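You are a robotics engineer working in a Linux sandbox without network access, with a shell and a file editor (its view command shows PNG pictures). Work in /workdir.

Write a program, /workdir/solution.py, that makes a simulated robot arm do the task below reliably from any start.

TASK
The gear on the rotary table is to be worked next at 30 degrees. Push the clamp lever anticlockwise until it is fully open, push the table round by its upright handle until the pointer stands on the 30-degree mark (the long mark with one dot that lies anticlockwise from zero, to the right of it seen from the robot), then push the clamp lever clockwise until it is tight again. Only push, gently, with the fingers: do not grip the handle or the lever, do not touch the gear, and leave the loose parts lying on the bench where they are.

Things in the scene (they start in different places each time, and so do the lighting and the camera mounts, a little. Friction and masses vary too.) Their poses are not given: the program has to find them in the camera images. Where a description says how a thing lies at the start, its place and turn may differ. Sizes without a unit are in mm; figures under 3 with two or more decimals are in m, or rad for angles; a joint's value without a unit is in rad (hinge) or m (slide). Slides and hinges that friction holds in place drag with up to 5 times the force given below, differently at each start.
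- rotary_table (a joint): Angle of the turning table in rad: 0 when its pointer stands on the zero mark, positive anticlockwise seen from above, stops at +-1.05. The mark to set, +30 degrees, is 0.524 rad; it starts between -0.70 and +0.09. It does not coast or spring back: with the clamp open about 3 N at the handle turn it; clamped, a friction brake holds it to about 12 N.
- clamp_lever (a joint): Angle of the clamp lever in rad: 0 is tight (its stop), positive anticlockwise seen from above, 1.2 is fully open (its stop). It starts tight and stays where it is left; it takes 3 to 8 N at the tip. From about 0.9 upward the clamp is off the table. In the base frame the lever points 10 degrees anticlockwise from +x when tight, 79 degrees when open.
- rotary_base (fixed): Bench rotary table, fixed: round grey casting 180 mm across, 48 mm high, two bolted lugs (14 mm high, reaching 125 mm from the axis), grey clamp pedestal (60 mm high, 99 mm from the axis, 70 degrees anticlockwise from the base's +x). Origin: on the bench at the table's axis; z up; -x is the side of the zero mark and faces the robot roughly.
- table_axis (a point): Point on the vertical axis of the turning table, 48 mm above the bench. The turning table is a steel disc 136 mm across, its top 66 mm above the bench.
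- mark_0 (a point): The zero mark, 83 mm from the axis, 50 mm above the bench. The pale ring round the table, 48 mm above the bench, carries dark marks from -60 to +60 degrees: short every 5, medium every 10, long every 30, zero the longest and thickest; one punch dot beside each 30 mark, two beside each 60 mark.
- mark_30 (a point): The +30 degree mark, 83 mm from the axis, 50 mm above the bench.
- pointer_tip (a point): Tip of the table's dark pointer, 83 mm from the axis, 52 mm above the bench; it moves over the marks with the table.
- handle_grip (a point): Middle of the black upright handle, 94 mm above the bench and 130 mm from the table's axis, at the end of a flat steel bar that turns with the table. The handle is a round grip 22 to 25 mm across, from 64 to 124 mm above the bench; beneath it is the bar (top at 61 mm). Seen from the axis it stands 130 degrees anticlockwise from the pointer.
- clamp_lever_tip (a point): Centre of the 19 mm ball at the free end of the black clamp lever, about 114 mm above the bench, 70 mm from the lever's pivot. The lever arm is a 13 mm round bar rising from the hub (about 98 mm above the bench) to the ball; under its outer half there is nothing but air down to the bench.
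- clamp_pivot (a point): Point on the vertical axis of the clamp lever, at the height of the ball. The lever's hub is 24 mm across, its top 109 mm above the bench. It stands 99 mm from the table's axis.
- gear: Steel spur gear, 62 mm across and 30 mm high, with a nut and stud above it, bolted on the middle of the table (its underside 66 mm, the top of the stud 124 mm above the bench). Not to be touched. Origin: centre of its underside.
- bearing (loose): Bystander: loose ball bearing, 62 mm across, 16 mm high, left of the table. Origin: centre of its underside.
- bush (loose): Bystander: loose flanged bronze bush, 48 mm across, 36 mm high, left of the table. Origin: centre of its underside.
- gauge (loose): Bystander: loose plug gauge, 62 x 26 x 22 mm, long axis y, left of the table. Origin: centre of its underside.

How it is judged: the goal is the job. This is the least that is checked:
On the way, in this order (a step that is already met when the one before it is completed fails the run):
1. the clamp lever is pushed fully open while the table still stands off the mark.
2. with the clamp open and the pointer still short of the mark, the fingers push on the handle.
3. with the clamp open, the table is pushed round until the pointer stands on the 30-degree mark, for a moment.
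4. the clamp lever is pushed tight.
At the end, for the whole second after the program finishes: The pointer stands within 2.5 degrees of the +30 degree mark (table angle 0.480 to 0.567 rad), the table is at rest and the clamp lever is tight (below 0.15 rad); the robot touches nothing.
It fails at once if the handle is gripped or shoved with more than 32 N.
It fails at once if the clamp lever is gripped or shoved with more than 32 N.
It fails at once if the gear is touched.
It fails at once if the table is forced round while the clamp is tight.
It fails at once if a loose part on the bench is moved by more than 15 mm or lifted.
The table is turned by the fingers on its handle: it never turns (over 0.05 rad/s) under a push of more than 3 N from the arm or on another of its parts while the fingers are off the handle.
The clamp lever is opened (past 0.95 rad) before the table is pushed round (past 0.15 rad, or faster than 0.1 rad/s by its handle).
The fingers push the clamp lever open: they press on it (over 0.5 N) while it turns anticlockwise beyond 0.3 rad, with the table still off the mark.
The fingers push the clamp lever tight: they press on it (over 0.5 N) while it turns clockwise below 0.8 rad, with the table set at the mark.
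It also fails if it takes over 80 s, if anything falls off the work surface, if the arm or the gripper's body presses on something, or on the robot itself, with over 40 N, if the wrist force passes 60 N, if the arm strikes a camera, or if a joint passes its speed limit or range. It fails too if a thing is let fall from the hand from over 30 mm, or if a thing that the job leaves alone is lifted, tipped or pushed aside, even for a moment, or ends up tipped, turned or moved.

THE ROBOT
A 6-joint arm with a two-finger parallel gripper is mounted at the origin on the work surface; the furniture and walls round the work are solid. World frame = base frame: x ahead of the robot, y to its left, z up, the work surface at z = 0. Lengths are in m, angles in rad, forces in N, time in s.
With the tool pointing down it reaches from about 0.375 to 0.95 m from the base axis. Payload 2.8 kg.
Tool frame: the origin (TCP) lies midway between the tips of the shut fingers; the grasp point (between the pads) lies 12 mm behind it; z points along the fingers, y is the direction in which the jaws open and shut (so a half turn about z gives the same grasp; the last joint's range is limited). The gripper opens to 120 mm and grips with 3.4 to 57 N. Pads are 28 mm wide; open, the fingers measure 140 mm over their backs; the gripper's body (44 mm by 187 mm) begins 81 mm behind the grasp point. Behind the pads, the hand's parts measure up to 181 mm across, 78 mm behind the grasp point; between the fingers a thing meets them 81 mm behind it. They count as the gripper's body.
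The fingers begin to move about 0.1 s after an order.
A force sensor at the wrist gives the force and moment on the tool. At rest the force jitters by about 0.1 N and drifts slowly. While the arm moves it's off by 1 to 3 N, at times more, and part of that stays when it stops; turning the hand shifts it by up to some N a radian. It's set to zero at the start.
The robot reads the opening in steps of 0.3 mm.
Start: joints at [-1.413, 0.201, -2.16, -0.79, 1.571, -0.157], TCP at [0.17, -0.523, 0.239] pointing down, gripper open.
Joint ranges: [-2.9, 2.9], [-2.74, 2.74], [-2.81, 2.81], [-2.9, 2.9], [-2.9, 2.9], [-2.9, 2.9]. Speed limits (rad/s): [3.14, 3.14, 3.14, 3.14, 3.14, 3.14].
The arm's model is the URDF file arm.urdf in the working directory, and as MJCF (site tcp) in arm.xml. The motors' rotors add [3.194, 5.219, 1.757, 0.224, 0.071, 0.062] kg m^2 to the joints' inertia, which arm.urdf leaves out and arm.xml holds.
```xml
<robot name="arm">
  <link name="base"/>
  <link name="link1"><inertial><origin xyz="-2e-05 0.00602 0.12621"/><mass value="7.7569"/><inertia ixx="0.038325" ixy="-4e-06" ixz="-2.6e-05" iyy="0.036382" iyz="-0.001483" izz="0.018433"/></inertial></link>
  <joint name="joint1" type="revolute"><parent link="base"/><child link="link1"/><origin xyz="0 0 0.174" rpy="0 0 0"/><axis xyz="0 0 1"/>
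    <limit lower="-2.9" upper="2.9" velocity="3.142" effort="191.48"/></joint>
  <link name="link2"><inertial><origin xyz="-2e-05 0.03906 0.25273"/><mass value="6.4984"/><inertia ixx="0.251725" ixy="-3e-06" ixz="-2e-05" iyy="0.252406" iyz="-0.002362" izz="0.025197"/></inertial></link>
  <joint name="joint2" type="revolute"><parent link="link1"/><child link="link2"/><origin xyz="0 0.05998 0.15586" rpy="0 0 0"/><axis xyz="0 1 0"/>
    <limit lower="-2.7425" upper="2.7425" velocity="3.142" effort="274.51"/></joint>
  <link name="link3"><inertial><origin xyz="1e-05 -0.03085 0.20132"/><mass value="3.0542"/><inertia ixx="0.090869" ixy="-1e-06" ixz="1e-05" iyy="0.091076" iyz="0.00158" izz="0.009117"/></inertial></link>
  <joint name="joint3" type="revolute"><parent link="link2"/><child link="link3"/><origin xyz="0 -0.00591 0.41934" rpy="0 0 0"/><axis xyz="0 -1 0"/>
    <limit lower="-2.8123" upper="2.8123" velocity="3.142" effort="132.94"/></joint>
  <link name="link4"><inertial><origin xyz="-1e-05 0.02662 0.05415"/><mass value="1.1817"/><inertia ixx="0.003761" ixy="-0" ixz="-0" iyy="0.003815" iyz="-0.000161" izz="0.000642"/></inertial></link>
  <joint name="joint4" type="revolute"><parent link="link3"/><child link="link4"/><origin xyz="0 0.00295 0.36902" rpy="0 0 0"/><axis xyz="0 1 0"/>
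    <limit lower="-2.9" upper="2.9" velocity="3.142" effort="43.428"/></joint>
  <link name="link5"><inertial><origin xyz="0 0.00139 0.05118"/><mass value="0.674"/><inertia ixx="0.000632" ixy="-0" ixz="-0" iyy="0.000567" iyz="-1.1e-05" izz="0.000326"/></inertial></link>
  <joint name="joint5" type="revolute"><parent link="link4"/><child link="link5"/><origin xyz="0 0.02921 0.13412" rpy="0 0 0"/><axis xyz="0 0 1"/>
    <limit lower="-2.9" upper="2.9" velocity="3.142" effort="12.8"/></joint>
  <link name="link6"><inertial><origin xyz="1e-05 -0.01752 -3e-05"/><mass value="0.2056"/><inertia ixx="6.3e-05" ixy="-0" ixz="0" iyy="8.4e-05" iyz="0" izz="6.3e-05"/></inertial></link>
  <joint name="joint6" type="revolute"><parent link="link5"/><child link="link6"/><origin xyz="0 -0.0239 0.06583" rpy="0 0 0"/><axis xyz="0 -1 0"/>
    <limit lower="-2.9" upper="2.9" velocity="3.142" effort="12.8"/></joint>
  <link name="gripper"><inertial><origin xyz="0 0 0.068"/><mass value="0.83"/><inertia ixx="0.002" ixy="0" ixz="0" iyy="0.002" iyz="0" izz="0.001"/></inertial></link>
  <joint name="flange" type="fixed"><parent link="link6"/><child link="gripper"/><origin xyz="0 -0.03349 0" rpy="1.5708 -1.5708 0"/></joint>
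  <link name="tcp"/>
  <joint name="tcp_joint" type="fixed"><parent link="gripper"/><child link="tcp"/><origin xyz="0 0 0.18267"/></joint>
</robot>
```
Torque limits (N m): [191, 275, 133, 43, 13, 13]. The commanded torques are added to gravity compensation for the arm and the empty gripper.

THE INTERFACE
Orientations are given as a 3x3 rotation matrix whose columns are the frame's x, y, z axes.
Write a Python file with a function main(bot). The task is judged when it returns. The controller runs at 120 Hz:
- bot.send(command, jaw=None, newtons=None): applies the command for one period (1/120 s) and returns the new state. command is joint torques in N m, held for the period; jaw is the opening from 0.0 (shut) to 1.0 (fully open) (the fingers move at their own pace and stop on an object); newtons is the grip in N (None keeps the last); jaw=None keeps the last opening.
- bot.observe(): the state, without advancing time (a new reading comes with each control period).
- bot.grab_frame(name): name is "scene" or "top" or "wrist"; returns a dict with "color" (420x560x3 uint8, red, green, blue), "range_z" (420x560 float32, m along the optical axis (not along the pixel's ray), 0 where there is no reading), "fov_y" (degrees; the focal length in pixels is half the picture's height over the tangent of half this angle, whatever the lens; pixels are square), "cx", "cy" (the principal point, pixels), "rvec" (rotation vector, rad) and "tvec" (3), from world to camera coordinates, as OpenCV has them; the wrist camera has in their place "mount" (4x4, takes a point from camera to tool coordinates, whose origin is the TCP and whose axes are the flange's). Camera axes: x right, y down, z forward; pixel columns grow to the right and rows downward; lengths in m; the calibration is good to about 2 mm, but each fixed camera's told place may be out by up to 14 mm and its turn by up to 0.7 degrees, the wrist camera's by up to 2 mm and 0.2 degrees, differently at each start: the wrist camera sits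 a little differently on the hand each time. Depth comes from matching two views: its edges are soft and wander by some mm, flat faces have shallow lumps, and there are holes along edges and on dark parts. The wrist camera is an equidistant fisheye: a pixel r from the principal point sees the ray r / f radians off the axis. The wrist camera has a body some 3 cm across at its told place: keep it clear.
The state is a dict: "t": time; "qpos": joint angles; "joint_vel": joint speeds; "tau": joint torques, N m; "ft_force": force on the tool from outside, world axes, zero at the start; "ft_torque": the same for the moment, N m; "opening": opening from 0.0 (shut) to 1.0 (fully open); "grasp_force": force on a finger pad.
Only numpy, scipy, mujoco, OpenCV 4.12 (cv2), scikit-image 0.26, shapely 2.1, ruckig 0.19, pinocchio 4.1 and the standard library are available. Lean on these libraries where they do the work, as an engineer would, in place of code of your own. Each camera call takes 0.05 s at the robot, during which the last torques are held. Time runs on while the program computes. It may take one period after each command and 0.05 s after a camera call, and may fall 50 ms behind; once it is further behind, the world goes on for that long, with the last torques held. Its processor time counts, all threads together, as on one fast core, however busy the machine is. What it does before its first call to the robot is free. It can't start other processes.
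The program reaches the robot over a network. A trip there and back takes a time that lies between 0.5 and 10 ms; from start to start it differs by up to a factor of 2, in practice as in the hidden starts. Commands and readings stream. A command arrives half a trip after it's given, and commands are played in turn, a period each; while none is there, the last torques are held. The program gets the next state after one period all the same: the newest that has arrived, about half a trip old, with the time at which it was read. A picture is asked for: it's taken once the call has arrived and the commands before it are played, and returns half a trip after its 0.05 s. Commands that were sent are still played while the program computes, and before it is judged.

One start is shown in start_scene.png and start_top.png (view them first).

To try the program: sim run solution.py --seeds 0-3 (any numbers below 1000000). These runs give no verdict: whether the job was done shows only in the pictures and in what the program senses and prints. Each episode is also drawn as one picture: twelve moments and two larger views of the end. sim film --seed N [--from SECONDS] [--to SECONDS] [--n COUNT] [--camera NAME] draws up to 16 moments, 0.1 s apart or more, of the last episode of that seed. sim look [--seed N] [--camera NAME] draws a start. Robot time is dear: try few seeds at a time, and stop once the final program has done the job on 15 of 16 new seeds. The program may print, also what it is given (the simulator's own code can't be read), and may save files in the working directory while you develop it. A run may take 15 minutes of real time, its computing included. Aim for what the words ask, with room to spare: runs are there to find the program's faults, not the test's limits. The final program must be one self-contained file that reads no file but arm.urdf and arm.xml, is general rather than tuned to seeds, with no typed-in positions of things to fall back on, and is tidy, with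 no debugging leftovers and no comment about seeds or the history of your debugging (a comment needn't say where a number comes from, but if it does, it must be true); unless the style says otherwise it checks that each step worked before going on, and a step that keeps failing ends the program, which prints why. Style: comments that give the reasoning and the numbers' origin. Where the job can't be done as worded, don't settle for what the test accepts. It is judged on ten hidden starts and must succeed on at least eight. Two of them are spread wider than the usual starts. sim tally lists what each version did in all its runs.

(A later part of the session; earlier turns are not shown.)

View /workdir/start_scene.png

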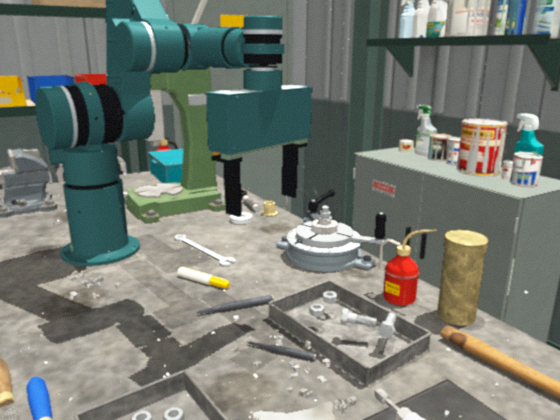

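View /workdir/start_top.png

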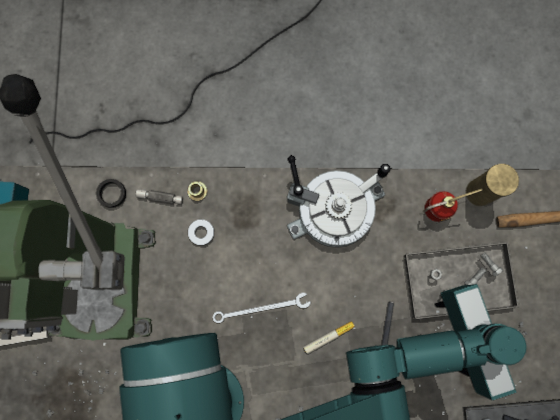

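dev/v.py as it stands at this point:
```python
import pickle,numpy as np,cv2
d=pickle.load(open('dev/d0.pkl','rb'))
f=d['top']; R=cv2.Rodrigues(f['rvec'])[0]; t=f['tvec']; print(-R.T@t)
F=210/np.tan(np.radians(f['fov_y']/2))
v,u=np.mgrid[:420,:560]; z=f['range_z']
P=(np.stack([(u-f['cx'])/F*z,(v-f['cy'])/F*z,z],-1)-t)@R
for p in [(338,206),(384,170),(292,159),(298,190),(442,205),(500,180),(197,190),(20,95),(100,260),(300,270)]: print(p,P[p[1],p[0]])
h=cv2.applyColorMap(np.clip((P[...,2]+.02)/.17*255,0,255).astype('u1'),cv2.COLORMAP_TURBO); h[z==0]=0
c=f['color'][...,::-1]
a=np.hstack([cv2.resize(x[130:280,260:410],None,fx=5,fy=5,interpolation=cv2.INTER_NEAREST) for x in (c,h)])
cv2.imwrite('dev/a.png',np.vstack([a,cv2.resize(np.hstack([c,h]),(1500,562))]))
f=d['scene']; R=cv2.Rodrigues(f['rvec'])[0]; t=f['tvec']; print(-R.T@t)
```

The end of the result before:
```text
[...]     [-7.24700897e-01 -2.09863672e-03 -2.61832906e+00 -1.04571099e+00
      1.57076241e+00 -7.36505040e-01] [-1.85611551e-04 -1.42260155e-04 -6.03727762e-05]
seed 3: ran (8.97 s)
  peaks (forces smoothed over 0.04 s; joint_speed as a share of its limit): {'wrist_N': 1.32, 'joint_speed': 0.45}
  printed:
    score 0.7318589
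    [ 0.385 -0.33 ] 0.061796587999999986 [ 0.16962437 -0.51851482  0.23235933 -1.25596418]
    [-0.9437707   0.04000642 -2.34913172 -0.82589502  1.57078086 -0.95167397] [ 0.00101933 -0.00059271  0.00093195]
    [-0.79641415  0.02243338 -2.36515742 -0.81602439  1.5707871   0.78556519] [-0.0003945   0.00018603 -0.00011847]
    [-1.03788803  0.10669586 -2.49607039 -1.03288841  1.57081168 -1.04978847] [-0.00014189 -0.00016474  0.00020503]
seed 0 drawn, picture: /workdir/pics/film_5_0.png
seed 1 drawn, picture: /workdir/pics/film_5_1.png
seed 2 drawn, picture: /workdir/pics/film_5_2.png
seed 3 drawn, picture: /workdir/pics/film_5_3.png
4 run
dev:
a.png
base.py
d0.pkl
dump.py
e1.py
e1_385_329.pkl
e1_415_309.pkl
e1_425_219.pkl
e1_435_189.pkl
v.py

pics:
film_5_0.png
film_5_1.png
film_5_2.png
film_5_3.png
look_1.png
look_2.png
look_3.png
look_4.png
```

```bash
cd /workdir; cat > dev/v.py <<'E'
import pickle,numpy as np,cv2,glob
np.set_printoptions(precision=4,suppress=True,linewidth=170)
rows=[]
for n in sorted(glob.glob('dev/e1_*.pkl')):
    d=pickle.load(open(n,'rb'))
    rows.append(np.hstack([f['color'][...,::-1] for f in d['fs']]))
    for f in d['fs']: print(f['tool2'][0]-f['tool'][0])
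cv2.imwrite('dev/a.png',np.vstack(rows))
L=d['log']
for r in L[::15]: print(r[0].round(2),((r[5:8]-r[1:4])*1000).round(1),(r[8:14]*1000).round(1),r[29:35].round(2),r[26:29].round(1))
print(L[-30:,14:20].std(0),L[-30:,20:26].std(0),L[-30:,8:14].std(0))
E
python dev/v.py
```

View /workdir/dev/a.png

View /workdir/pics/film_5_2.png

```text
[-0. -0. -0.]
[0. 0. 0.]
[-0.  0.  0.]
[ 0.0001 -0.0001  0.0001]
[-0. -0.  0.]
[ 0. -0.  0.]
[-0.0002  0.0001 -0.0002]
[0. 0. 0.]
[-0.  0.  0.]
[-0.0001  0.0001 -0.0001]
[-0.  0. -0.]
[-0.  0. -0.]
0.01 [-0.   0.1 -0.1] [ -0.   -1.  -12.9 -26.8   0.   -0. ] [ 0.01 -0.07 -0.33 -0.07  0.   -0.  ] [-0.1  0.2 -0. ]
0.21 [-0.3  1.5 -1.5] [  0.1  -1.2  -9.7 -26.7   0.   -0. ] [ 0.21 -1.41 -4.55 -1.14  0.    0.  ] [-0.1 -0.3  0.2]
0.33 [-2.4  0.9 -3.3] [  3.5  -4.2  -5.1 -16.1   0.2  -4.8] [ 1.29 -4.34 -7.11 -2.12  0.01 -0.02] [-1.  -0.5 -0.9]
0.46 [-2.5 -0.3 -2.2] [  4.7  -4.1  -2.3  -6.    0.3 -25.5] [  5.23 -10.52  -7.98  -2.72   0.07  -0.19] [-0.6 -1.1 -1.2]
0.58 [-1.4 -0.4 -1.2] [  2.8  -2.6  -1.   -1.6   0.1 -27.5] [  8.02 -14.54  -8.34  -2.94   0.11  -0.5 ] [ 0.7 -0.3  0.1]
0.71 [-0.8 -0.5 -0.3] [  1.8  -1.1  -0.5  -0.3   0.  -18.4] [  9.71 -16.76  -8.52  -3.01   0.14  -0.76] [0.8 0.3 1.6]
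0.83 [-0.4 -0.5 -0.1] [ 1.1 -0.7 -0.6  0.   0.  -8.8] [ 10.8  -17.77  -8.71  -3.02   0.15  -0.9 ] [ 0.4 -0.5  0.2]
0.96 [-0.2 -0.4 -0.1] [ 0.8 -0.7 -0.5  0.2 -0.  -2.1] [ 11.49 -18.65  -8.97  -3.01   0.16  -0.96] [-0.2  0.2  1.6]
1.08 [-0.1 -0.4  0.1] [ 0.6 -0.3 -0.1  0.9 -0.   0.9] [ 11.97 -19.2   -9.08  -2.99   0.17  -0.96] [ 0.4 -1.1 -0.8]
1.21 [ 0.2 -0.6  0.5] [ 0.3 -0.   0.5  3.3 -0.   1.9] [ 12.3  -19.3   -9.06  -2.89   0.17  -0.94] [-1.9 -1.  -0.1]
1.33 [ 0.6 -1.2  1.1] [ 0.4  0.   0.8  7.  -0.   2. ] [ 12.53 -19.16  -8.98  -2.63   0.17  -0.92] [ 0.2 -1.3 -2.5]
1.46 [ 1.2 -1.7  1.8] [ 0.3  0.2  1.2 11.   0.   1.7] [ 12.77 -18.88  -8.83  -2.16   0.18  -0.9 ] [ 0.7  1.  -2.6]
1.58 [ 1.8 -2.   2.3] [ 0.1  0.2  1.6 14.5 -0.1  1.3] [ 12.93 -18.43  -8.68  -1.5    0.18  -0.88] [-0.2  2.5 -0.4]
1.71 [ 0.6 -0.7  1.9] [ 0.4  3.2  5.7 16.2 -0.3  0.6] [ 13.04 -17.11  -8.06  -0.73   0.18  -0.87] [ 1.6  0.3 -1.8]
1.83 [-2.7  1.9  1. ] [ 0.7 12.2 16.4 16.5 -0.4  0.2] [12.97 -6.83 -3.45 -0.03  0.18 -0.87] [ 0.9  1.2 -1.1]
1.96 [-1.   0.7  1.7] [ 0.5  9.1 12.9 17.9 -0.4  1.3] [12.83  5.3   2.45  0.63  0.18 -0.86] [-0.3  0.7 -0. ]
2.08 [ 1.3 -0.7  2.6] [-0.5  4.4  7.4 19.7 -0.1  2.3] [12.5  12.8   6.02  1.47  0.17 -0.84] [ 0.1  0.2 -0.3]
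2.21 [ 1.7 -0.5  1.8] [-1.3  1.2  3.2 14.3 -0.1  2.6] [11.7  15.97  7.57  2.34  0.17 -0.81] [-0.2  0.8 -0.4]
2.33 [0.9 0.  0.8] [-1.3  0.2  1.1  6.  -0.   2.6] [10.79 16.81  8.11  2.79  0.15 -0.79] [-0.1  0.5 -0.2]
2.46 [0.5 0.3 0.2] [-1.3 -0.1  0.1  1.8  0.   2.6] [ 9.91 16.9   8.21  2.96  0.14 -0.76] [-0.2  0.1 -0.3]
2.58 [0.3 0.5 0. ] [-1.3 -0.1 -0.1  0.2 -0.   2.6] [ 9.04 16.85  8.16  3.    0.13 -0.73] [-0.2  0.3 -0.3]
2.78 [-0.3  0.1 -0.1] [-0.1  0.3  0.3 -0.6  0.1  5.7] [ 8.34 16.87  8.17  2.98  0.12 -0.69] [-0.4 -0.1 -0.3]
2.91 [-0.3 -0.2 -0.1] [ 0.8 -0.1 -0.1 -0.8 -0.  38.6] [ 8.81 17.    8.26  2.93  0.13 -0.47] [-0.5  0.6 -0.7]
3.03 [-0.4 -0.2 -0.2] [ 1.   0.   0.  -1.1 -0.  54.4] [ 9.47 17.    8.27  2.89  0.14  0.1 ] [0.3 0.1 0.3]
3.16 [-0.3 -0.2 -0.1] [ 0.7  0.1 -0.2 -1.2 -0.  41.7] [10.03 16.97  8.24  2.83  0.15  0.64] [ 0.2 -0.5  0.4]
3.28 [-0.3 -0.  -0.2] [ 0.3  0.  -0.2 -1.4  0.  25.8] [10.34 17.01  8.19  2.77  0.15  1.01] [ 0.2 -0.2 -1.2]
3.41 [-0.2  0.2 -0.2] [ 0.1  0.1 -0.2 -1.5 -0.  13. ] [10.48 17.02  8.16  2.7   0.15  1.21] [-0.5  0.4  0.3]
3.53 [-0.3  0.2 -0.3] [-0.   0.  -0.2 -1.7 -0.   4.8] [10.47 17.    8.14  2.61  0.15  1.3 ] [1.5 0.6 0.3]
3.66 [-0.4  0.2 -0.3] [ 0.  -0.  -0.1 -2.  -0.   0.8] [10.48 16.93  8.17  2.51  0.15  1.33] [-0.4 -0.7 -0.4]
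3.78 [-0.3  0.2 -0.3] [ 0.   0.2 -0.2 -2.1 -0.  -0.4] [10.49 17.05  8.18  2.41  0.15  1.33] [-1.1  0.8  0.4]
3.91 [-0.4  0.3 -0.4] [-0.1  0.1 -0.1 -2.3 -0.  -0.5] [10.52 17.11  8.19  2.3   0.15  1.32] [-0.2  1.1  0.8]
4.03 [-0.4  0.2 -0.4] [ 0.   0.  -0.2 -2.4  0.  -0.5] [10.49 17.1   8.2   2.18  0.15  1.32] [ 1.4 -0.5 -0.9]
4.16 [-0.4  0.3 -0.4] [-0.1  0.1 -0.2 -2.6 -0.  -1.3] [10.47 17.11  8.2   2.05  0.15  1.31] [-1.7  0.4  0.3]
4.28 [-0.5  0.2 -0.4] [ 0.1  0.  -0.2 -2.7  0.  -4.3] [10.46 17.15  8.21  1.91  0.15  1.28] [ 0.5  0.4 -0.1]
4.41 [-0.5  0.3 -0.5] [-0.   0.  -0.2 -2.9 -0.  -8.7] [10.49 17.07  8.19  1.77  0.15  1.2 ] [-1.  -0.3 -0.4]
4.53 [-0.4  0.3 -0.5] [ -0.1  -0.1  -0.4  -3.   -0.2 -11.5] [10.36 17.02  8.19  1.62  0.15  1.09] [-0.2  0.2 -0.2]
4.66 [-0.6  0.2 -0.5] [  0.2   0.1  -0.2  -3.   -0.  -11.7] [10.5  17.02  8.19  1.47  0.15  0.96] [-0.1 -0.1 -0.1]
4.78 [-0.6  0.2 -0.5] [  0.3   0.1  -0.2  -3.   -0.  -11.7] [10.67 17.07  8.21  1.31  0.15  0.83] [-0.1 -0.1 -0.2]
4.91 [-0.6  0.2 -0.5] [  0.3   0.1  -0.2  -2.9  -0.  -11.7] [10.84 17.11  8.22  1.16  0.15  0.7 ] [-0.1 -0.  -0.2]
5.03 [-0.6  0.2 -0.5] [  0.2   0.1  -0.1  -3.    0.  -11.6] [11.01 17.15  8.24  1.01  0.16  0.57] [-0.3 -0.  -0.3]
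5.22 [-0.5  0.3 -0.4] [  0.1   0.2  -0.4  -3.2   0.  -12.2] [11.16 17.22  8.25  0.86  0.16  0.44] [-0.2 -0.  -0.2]
5.35 [2.1 3.  0.8] [ -7.2  -0.9  -7.7 -12.    0.  -32. ] [ 9.35 17.35  7.    0.62  0.13  0.22] [-0.1  0.1 -0.8]
5.48 [3.1 4.5 0.6] [-12.5  -2.8 -16.6 -26.2  -0.1 -43.8] [ 1.76 16.26  1.45  0.02  0.03 -0.24] [ 0.4 -0.5 -0.2]
5.6 [-0.2  4.  -3. ] [ -8.2  -5.6 -12.  -29.5   0.  -34.8] [-4.93 11.44 -3.71 -1.27 -0.06 -0.68] [-0.5  1.5  0.3]
5.72 [-0.2  2.1 -3.4] [ -4.2  -7.7  -6.7 -15.1  -0.  -23.3] [-8.55  3.73 -6.76 -2.31 -0.11 -0.99] [ 0.8 -0.5  0.5]
5.85 [-0.   0.9 -2.7] [ -1.8  -7.6  -3.   -4.6   0.1 -13.6] [-10.09  -5.69  -8.06  -2.87  -0.13  -1.19] [-0.5 -0.8 -0. ]
5.98 [ 0.1  0.3 -1.3] [-0.6 -4.1 -1.1 -0.5  0.1 -6.2] [-10.61 -12.17  -8.54  -3.06  -0.14  -1.3 ] [-0.3  1.  -0.7]
6.1 [ 0.   0.1 -0.5] [-0.2 -1.7 -0.2  0.5 -0.  -2. ] [-10.79 -15.28  -8.62  -3.11  -0.15  -1.34] [-0.5  0.3 -0.6]
6.22 [ 0.  -0.  -0.1] [ 0.1 -0.6  0.1  0.5  0.  -0.2] [-10.79 -16.44  -8.59  -3.11  -0.15  -1.35] [-0.3  0.2 -0.3]
6.35 [-0.  -0.   0.1] [ 0.   0.4  0.2  0.  -0.   0.3] [-10.81 -16.58  -8.54  -3.1   -0.15  -1.34] [-0.   2.5 -0.2]
6.48 [-0.1  0.   0.6] [ 0.1  2.2  0.2 -0.9 -0.   0.2] [-10.8  -15.11  -8.52  -3.09  -0.15  -1.34] [1.  1.2 0.7]
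6.6 [-0.1 -0.   1.4] [ 0.3  4.8  0.4 -2.1 -0.   0.7] [-10.76 -11.16  -8.5   -3.09  -0.14  -1.34] [-0.2 -1.2 -0.7]
6.72 [-0.2 -0.1  2.3] [ 0.5  8.1  0.6 -3.6  0.   3. ] [-10.76  -3.86  -8.45  -3.1   -0.14  -1.32] [ 1.   1.4 -0.8]
6.85 [-0.2 -0.1  1.9] [ 0.5  7.7  0.6 -3.5  0.   7.2] [-10.78   5.96  -8.44  -3.1   -0.14  -1.26] [0.5 0.3 0.3]
6.98 [-0.2 -0.1  0.8] [ 0.5  3.7  0.4 -1.9  0.3 11.1] [-10.67  12.34  -8.33  -3.12  -0.13  -1.16] [-0.7 -0.4 -0.8]
7.1 [ 0.3 -0.1  0.8] [-0.2  2.4 -0.1 -0.3 -0.  12.4] [-10.74  15.39  -8.38  -3.11  -0.13  -1.02] [0.  0.4 0.1]
7.22 [-0.1 -0.2  0.2] [ 0.6  0.5  0.5  0.9  0.  12.4] [-10.6   16.84  -8.32  -3.06  -0.13  -0.88] [-0.2  0.3 -0.2]
7.35 [-0.2 -0.1 -0.1] [ 0.6 -0.1  0.5  0.8 -0.  12.4] [-10.23  17.    -8.13  -3.02  -0.12  -0.75] [-0.2  0.4 -0.2]
7.48 [-0.2 -0.1 -0.1] [ 0.6 -0.1  0.6  0.9  0.  12.4] [-9.87 16.87 -7.92 -2.99 -0.12 -0.61] [-0.2  0.3 -0.1]
7.67 [-0.2 -0.1 -0.1] [ 0.6 -0.1  0.5  0.9 -0.  12.4] [-9.5  16.76 -7.71 -2.96 -0.12 -0.47] [-0.1  0.4 -0.1]
7.79 [-0.2 -0.2 -0. ] [ 0.6 -0.1  0.5  0.9 -0.  12.4] [-9.12 16.64 -7.51 -2.93 -0.11 -0.34] [-0.1  0.4 -0.1]
7.92 [-0.2 -0.1 -0.1] [ 0.6 -0.1  0.5  0.9  0.  12.4] [-8.75 16.53 -7.3  -2.9  -0.11 -0.2 ] [-0.2  0.3 -0.1]
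[0.002  0.0017 0.0021 0.0021 0.0016 0.0017] [0.3274 0.3636 0.1864 0.0367 0.006  0.0788] [0. 0. 0. 0. 0. 0.]
```

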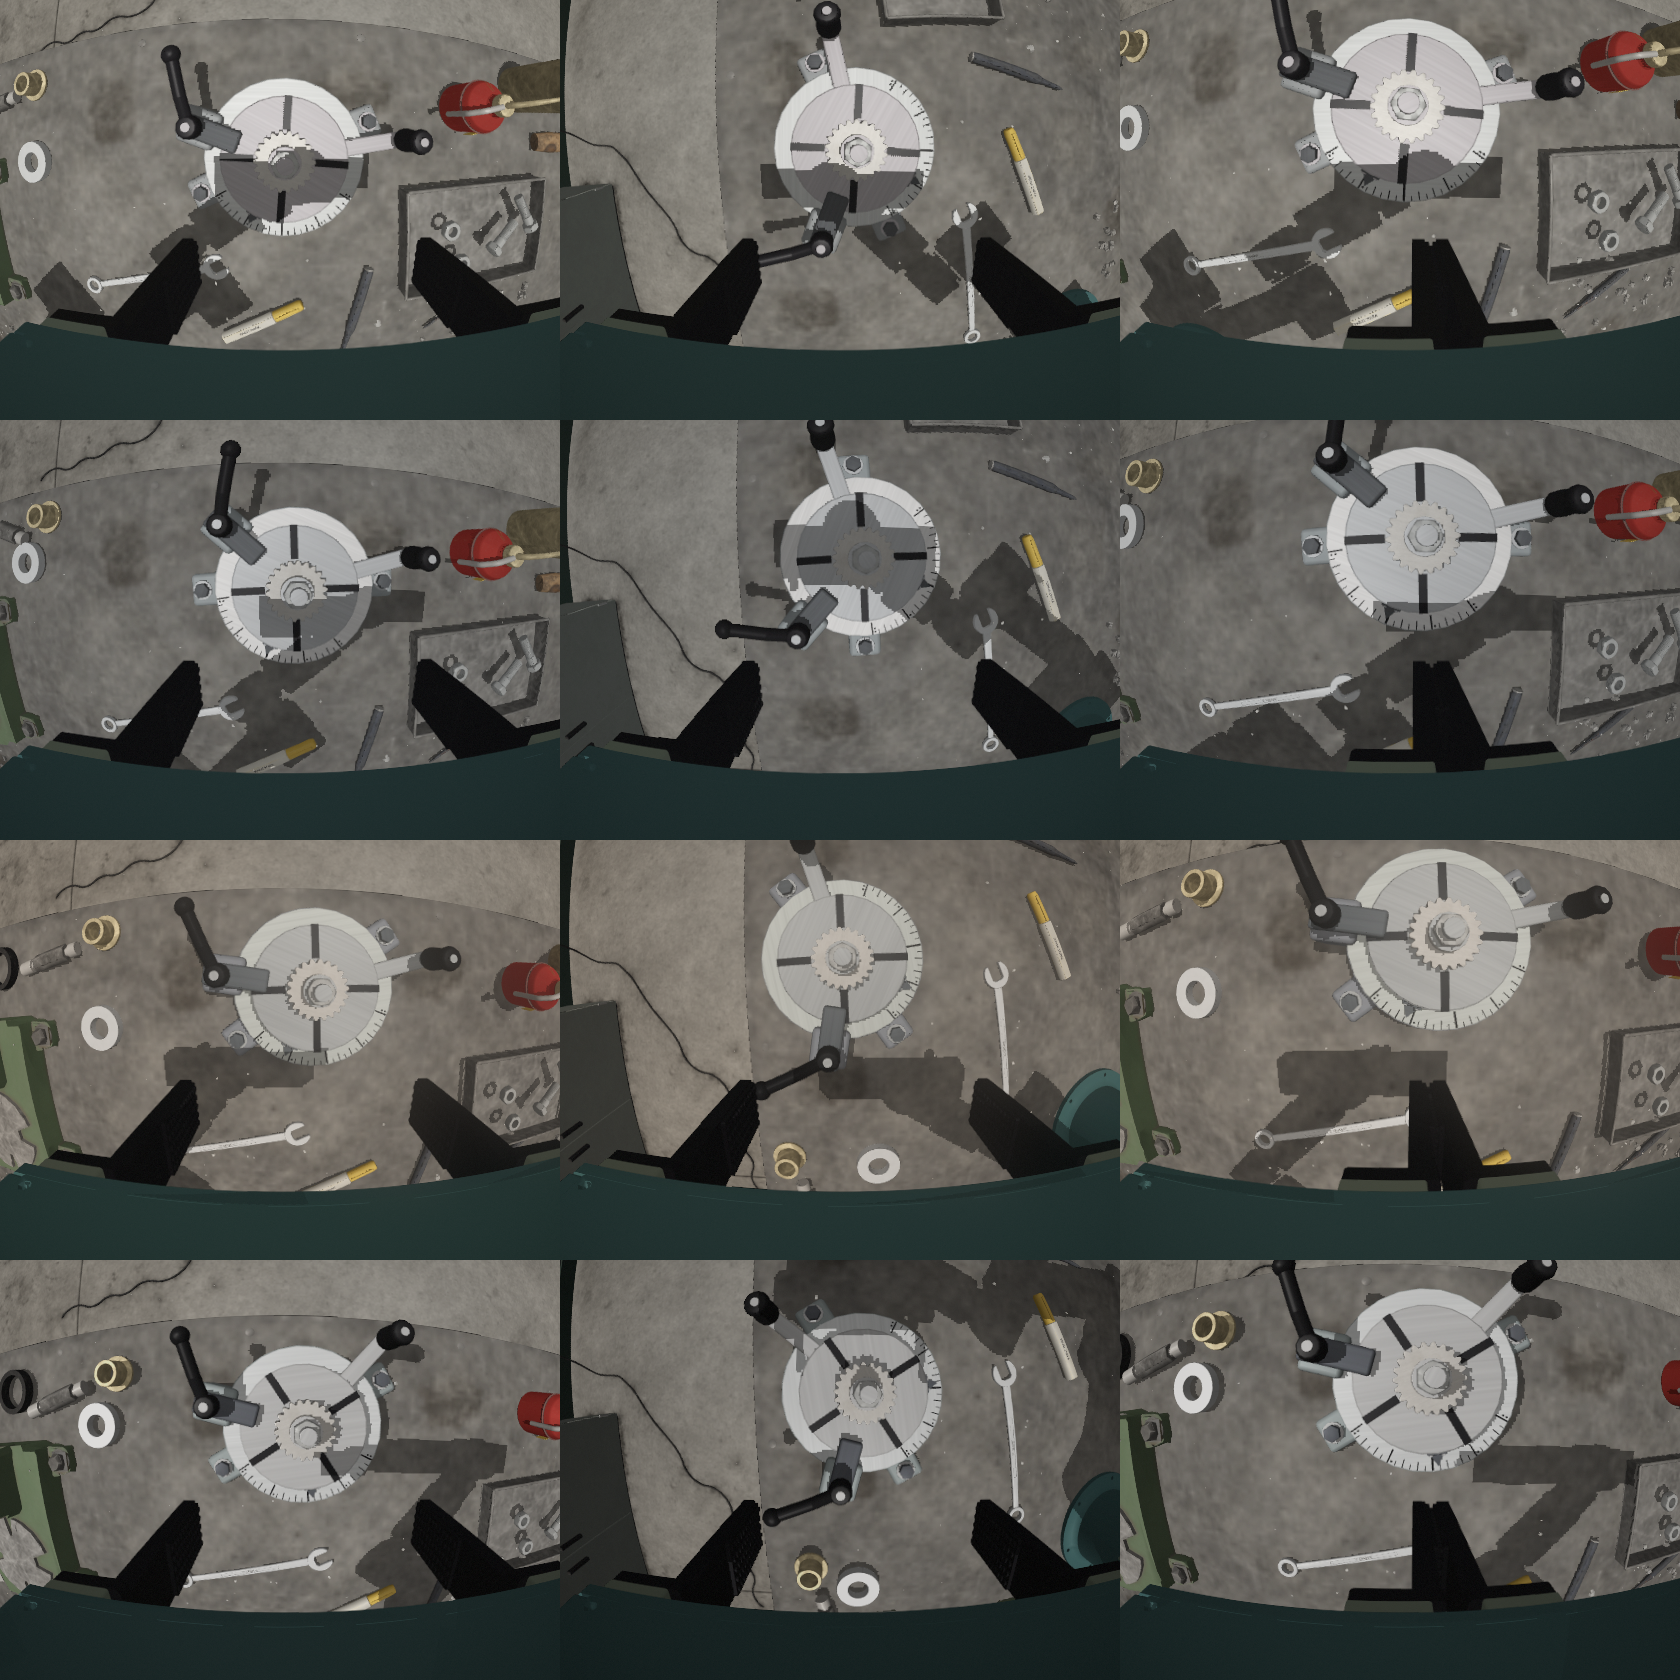

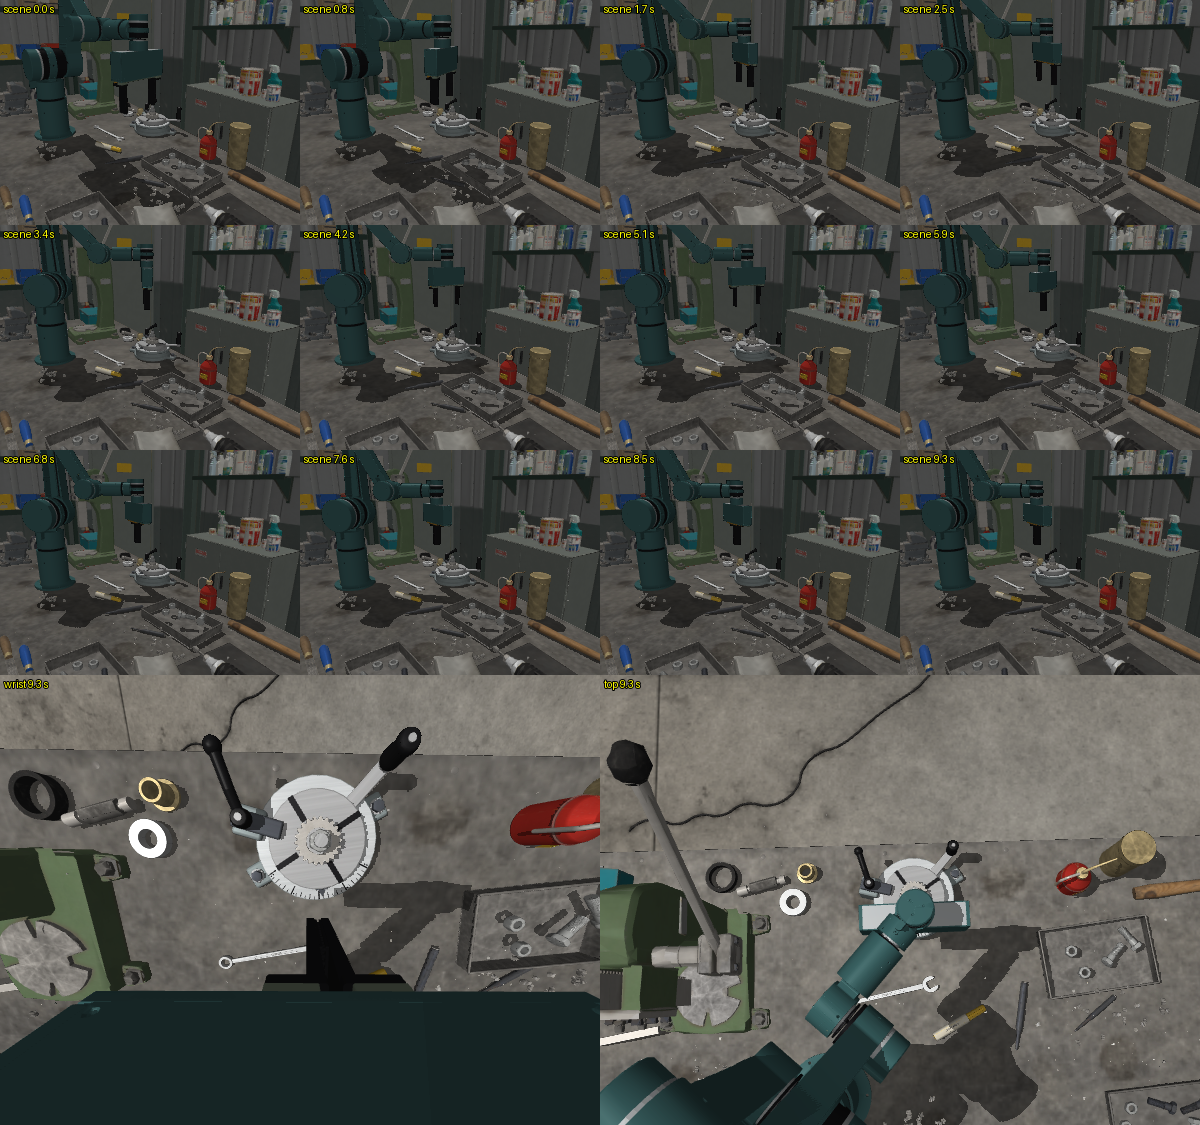

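```bash
cd /workdir; cat > dev/v.py <<'E'
import pickle,numpy as np,cv2,glob
np.set_printoptions(precision=4,suppress=True,linewidth=170)
def proj(f,P):
    p,R=f['tool']; T=np.eye(4);T[:3,:3]=R;T[:3,3]=p;T=T@f['mount']
    c=(P-T[:3,3])@T[:3,:3]; r=np.hypot(c[...,0],c[...,1]); F=210/np.tan(np.radians(f['fov_y']/2))
    k=F*np.arctan2(r,c[...,2])/r
    return (f['cx']+k*c[...,0]).astype('f4'),(f['cy']+k*c[...,1]).astype('f4')
def cloud(f):
    p,R=f['tool']; T=np.eye(4);T[:3,:3]=R;T[:3,3]=p;T=T@f['mount'];F=210/np.tan(np.radians(f['fov_y']/2))
    v,u=np.mgrid[:420,:560]; x=(u-f['cx'])/F;y=(v-f['cy'])/F;r=np.hypot(x,y);k=np.tan(r)/r;z=f['range_z']
    return np.stack([x*k*z,y*k*z,z],-1)@T[:3,:3].T+T[:3,3]
if __name__=='__main__':
  rows=[]
  for n in sorted(glob.glob('dev/e1_*.pkl')):
    d=pickle.load(open(n,'rb'));c=d['c']
    L=d['log']; print(np.percentile(np.abs(L[:,29:35]),85,axis=0))
    if n[7:10] not in('385','435'): continue
    row=[]
    for f in d['fs'][::2]:
        a,b=np.mgrid[:700,:700]; P=np.stack([c[0]+(350-a)*.0003,c[1]+(350-b)*.0003,a*0+.049],-1)
        row.append(cv2.remap(f['color'][...,::-1],*proj(f,P),cv2.INTER_CUBIC))
    f=d['fs'][0];P=cloud(f)
    h=cv2.applyColorMap(np.clip((P[...,2]+.02)/.17*255,0,255).astype('u1'),cv2.COLORMAP_TURBO); h[f['range_z']==0]=0
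    row.append(cv2.resize(h[:350,130:480],(700,700)))
    rows.append(np.hstack(row))
    r=np.hypot(*(P[...,:2]-c).transpose(2,0,1)); print([np.median(P[(r>a)&(r<b),2]).round(4) for a,b in[(.04,.06),(.075,.083),(.11,.13)]])
  cv2.imwrite('dev/a.png',np.vstack(rows))
  f=d['fs'][2];cv2.imwrite('dev/b.png',cv2.resize(np.clip(f['color'][220:370,220:420,::-1]*4.,0,255).astype('u1'),None,fx=5,fy=5))
E
python dev/v.py
```

View /workdir/dev/a.png

View /workdir/dev/b.png

```text
[11.1552 18.1246  8.4494  3.0606  0.1483  1.3162]
[np.float64(0.3505), np.float64(0.2918), np.float64(0.0023)]
[11.2989 17.9161  8.4425  3.0822  0.1523  1.3155]
[11.5894 17.5875  8.5547  3.0611  0.1639  1.3193]
[11.8258 17.186   8.5758  3.0846  0.1657  1.3187]
[np.float64(0.3491), np.float64(0.2906), np.float64(0.0003)]
```

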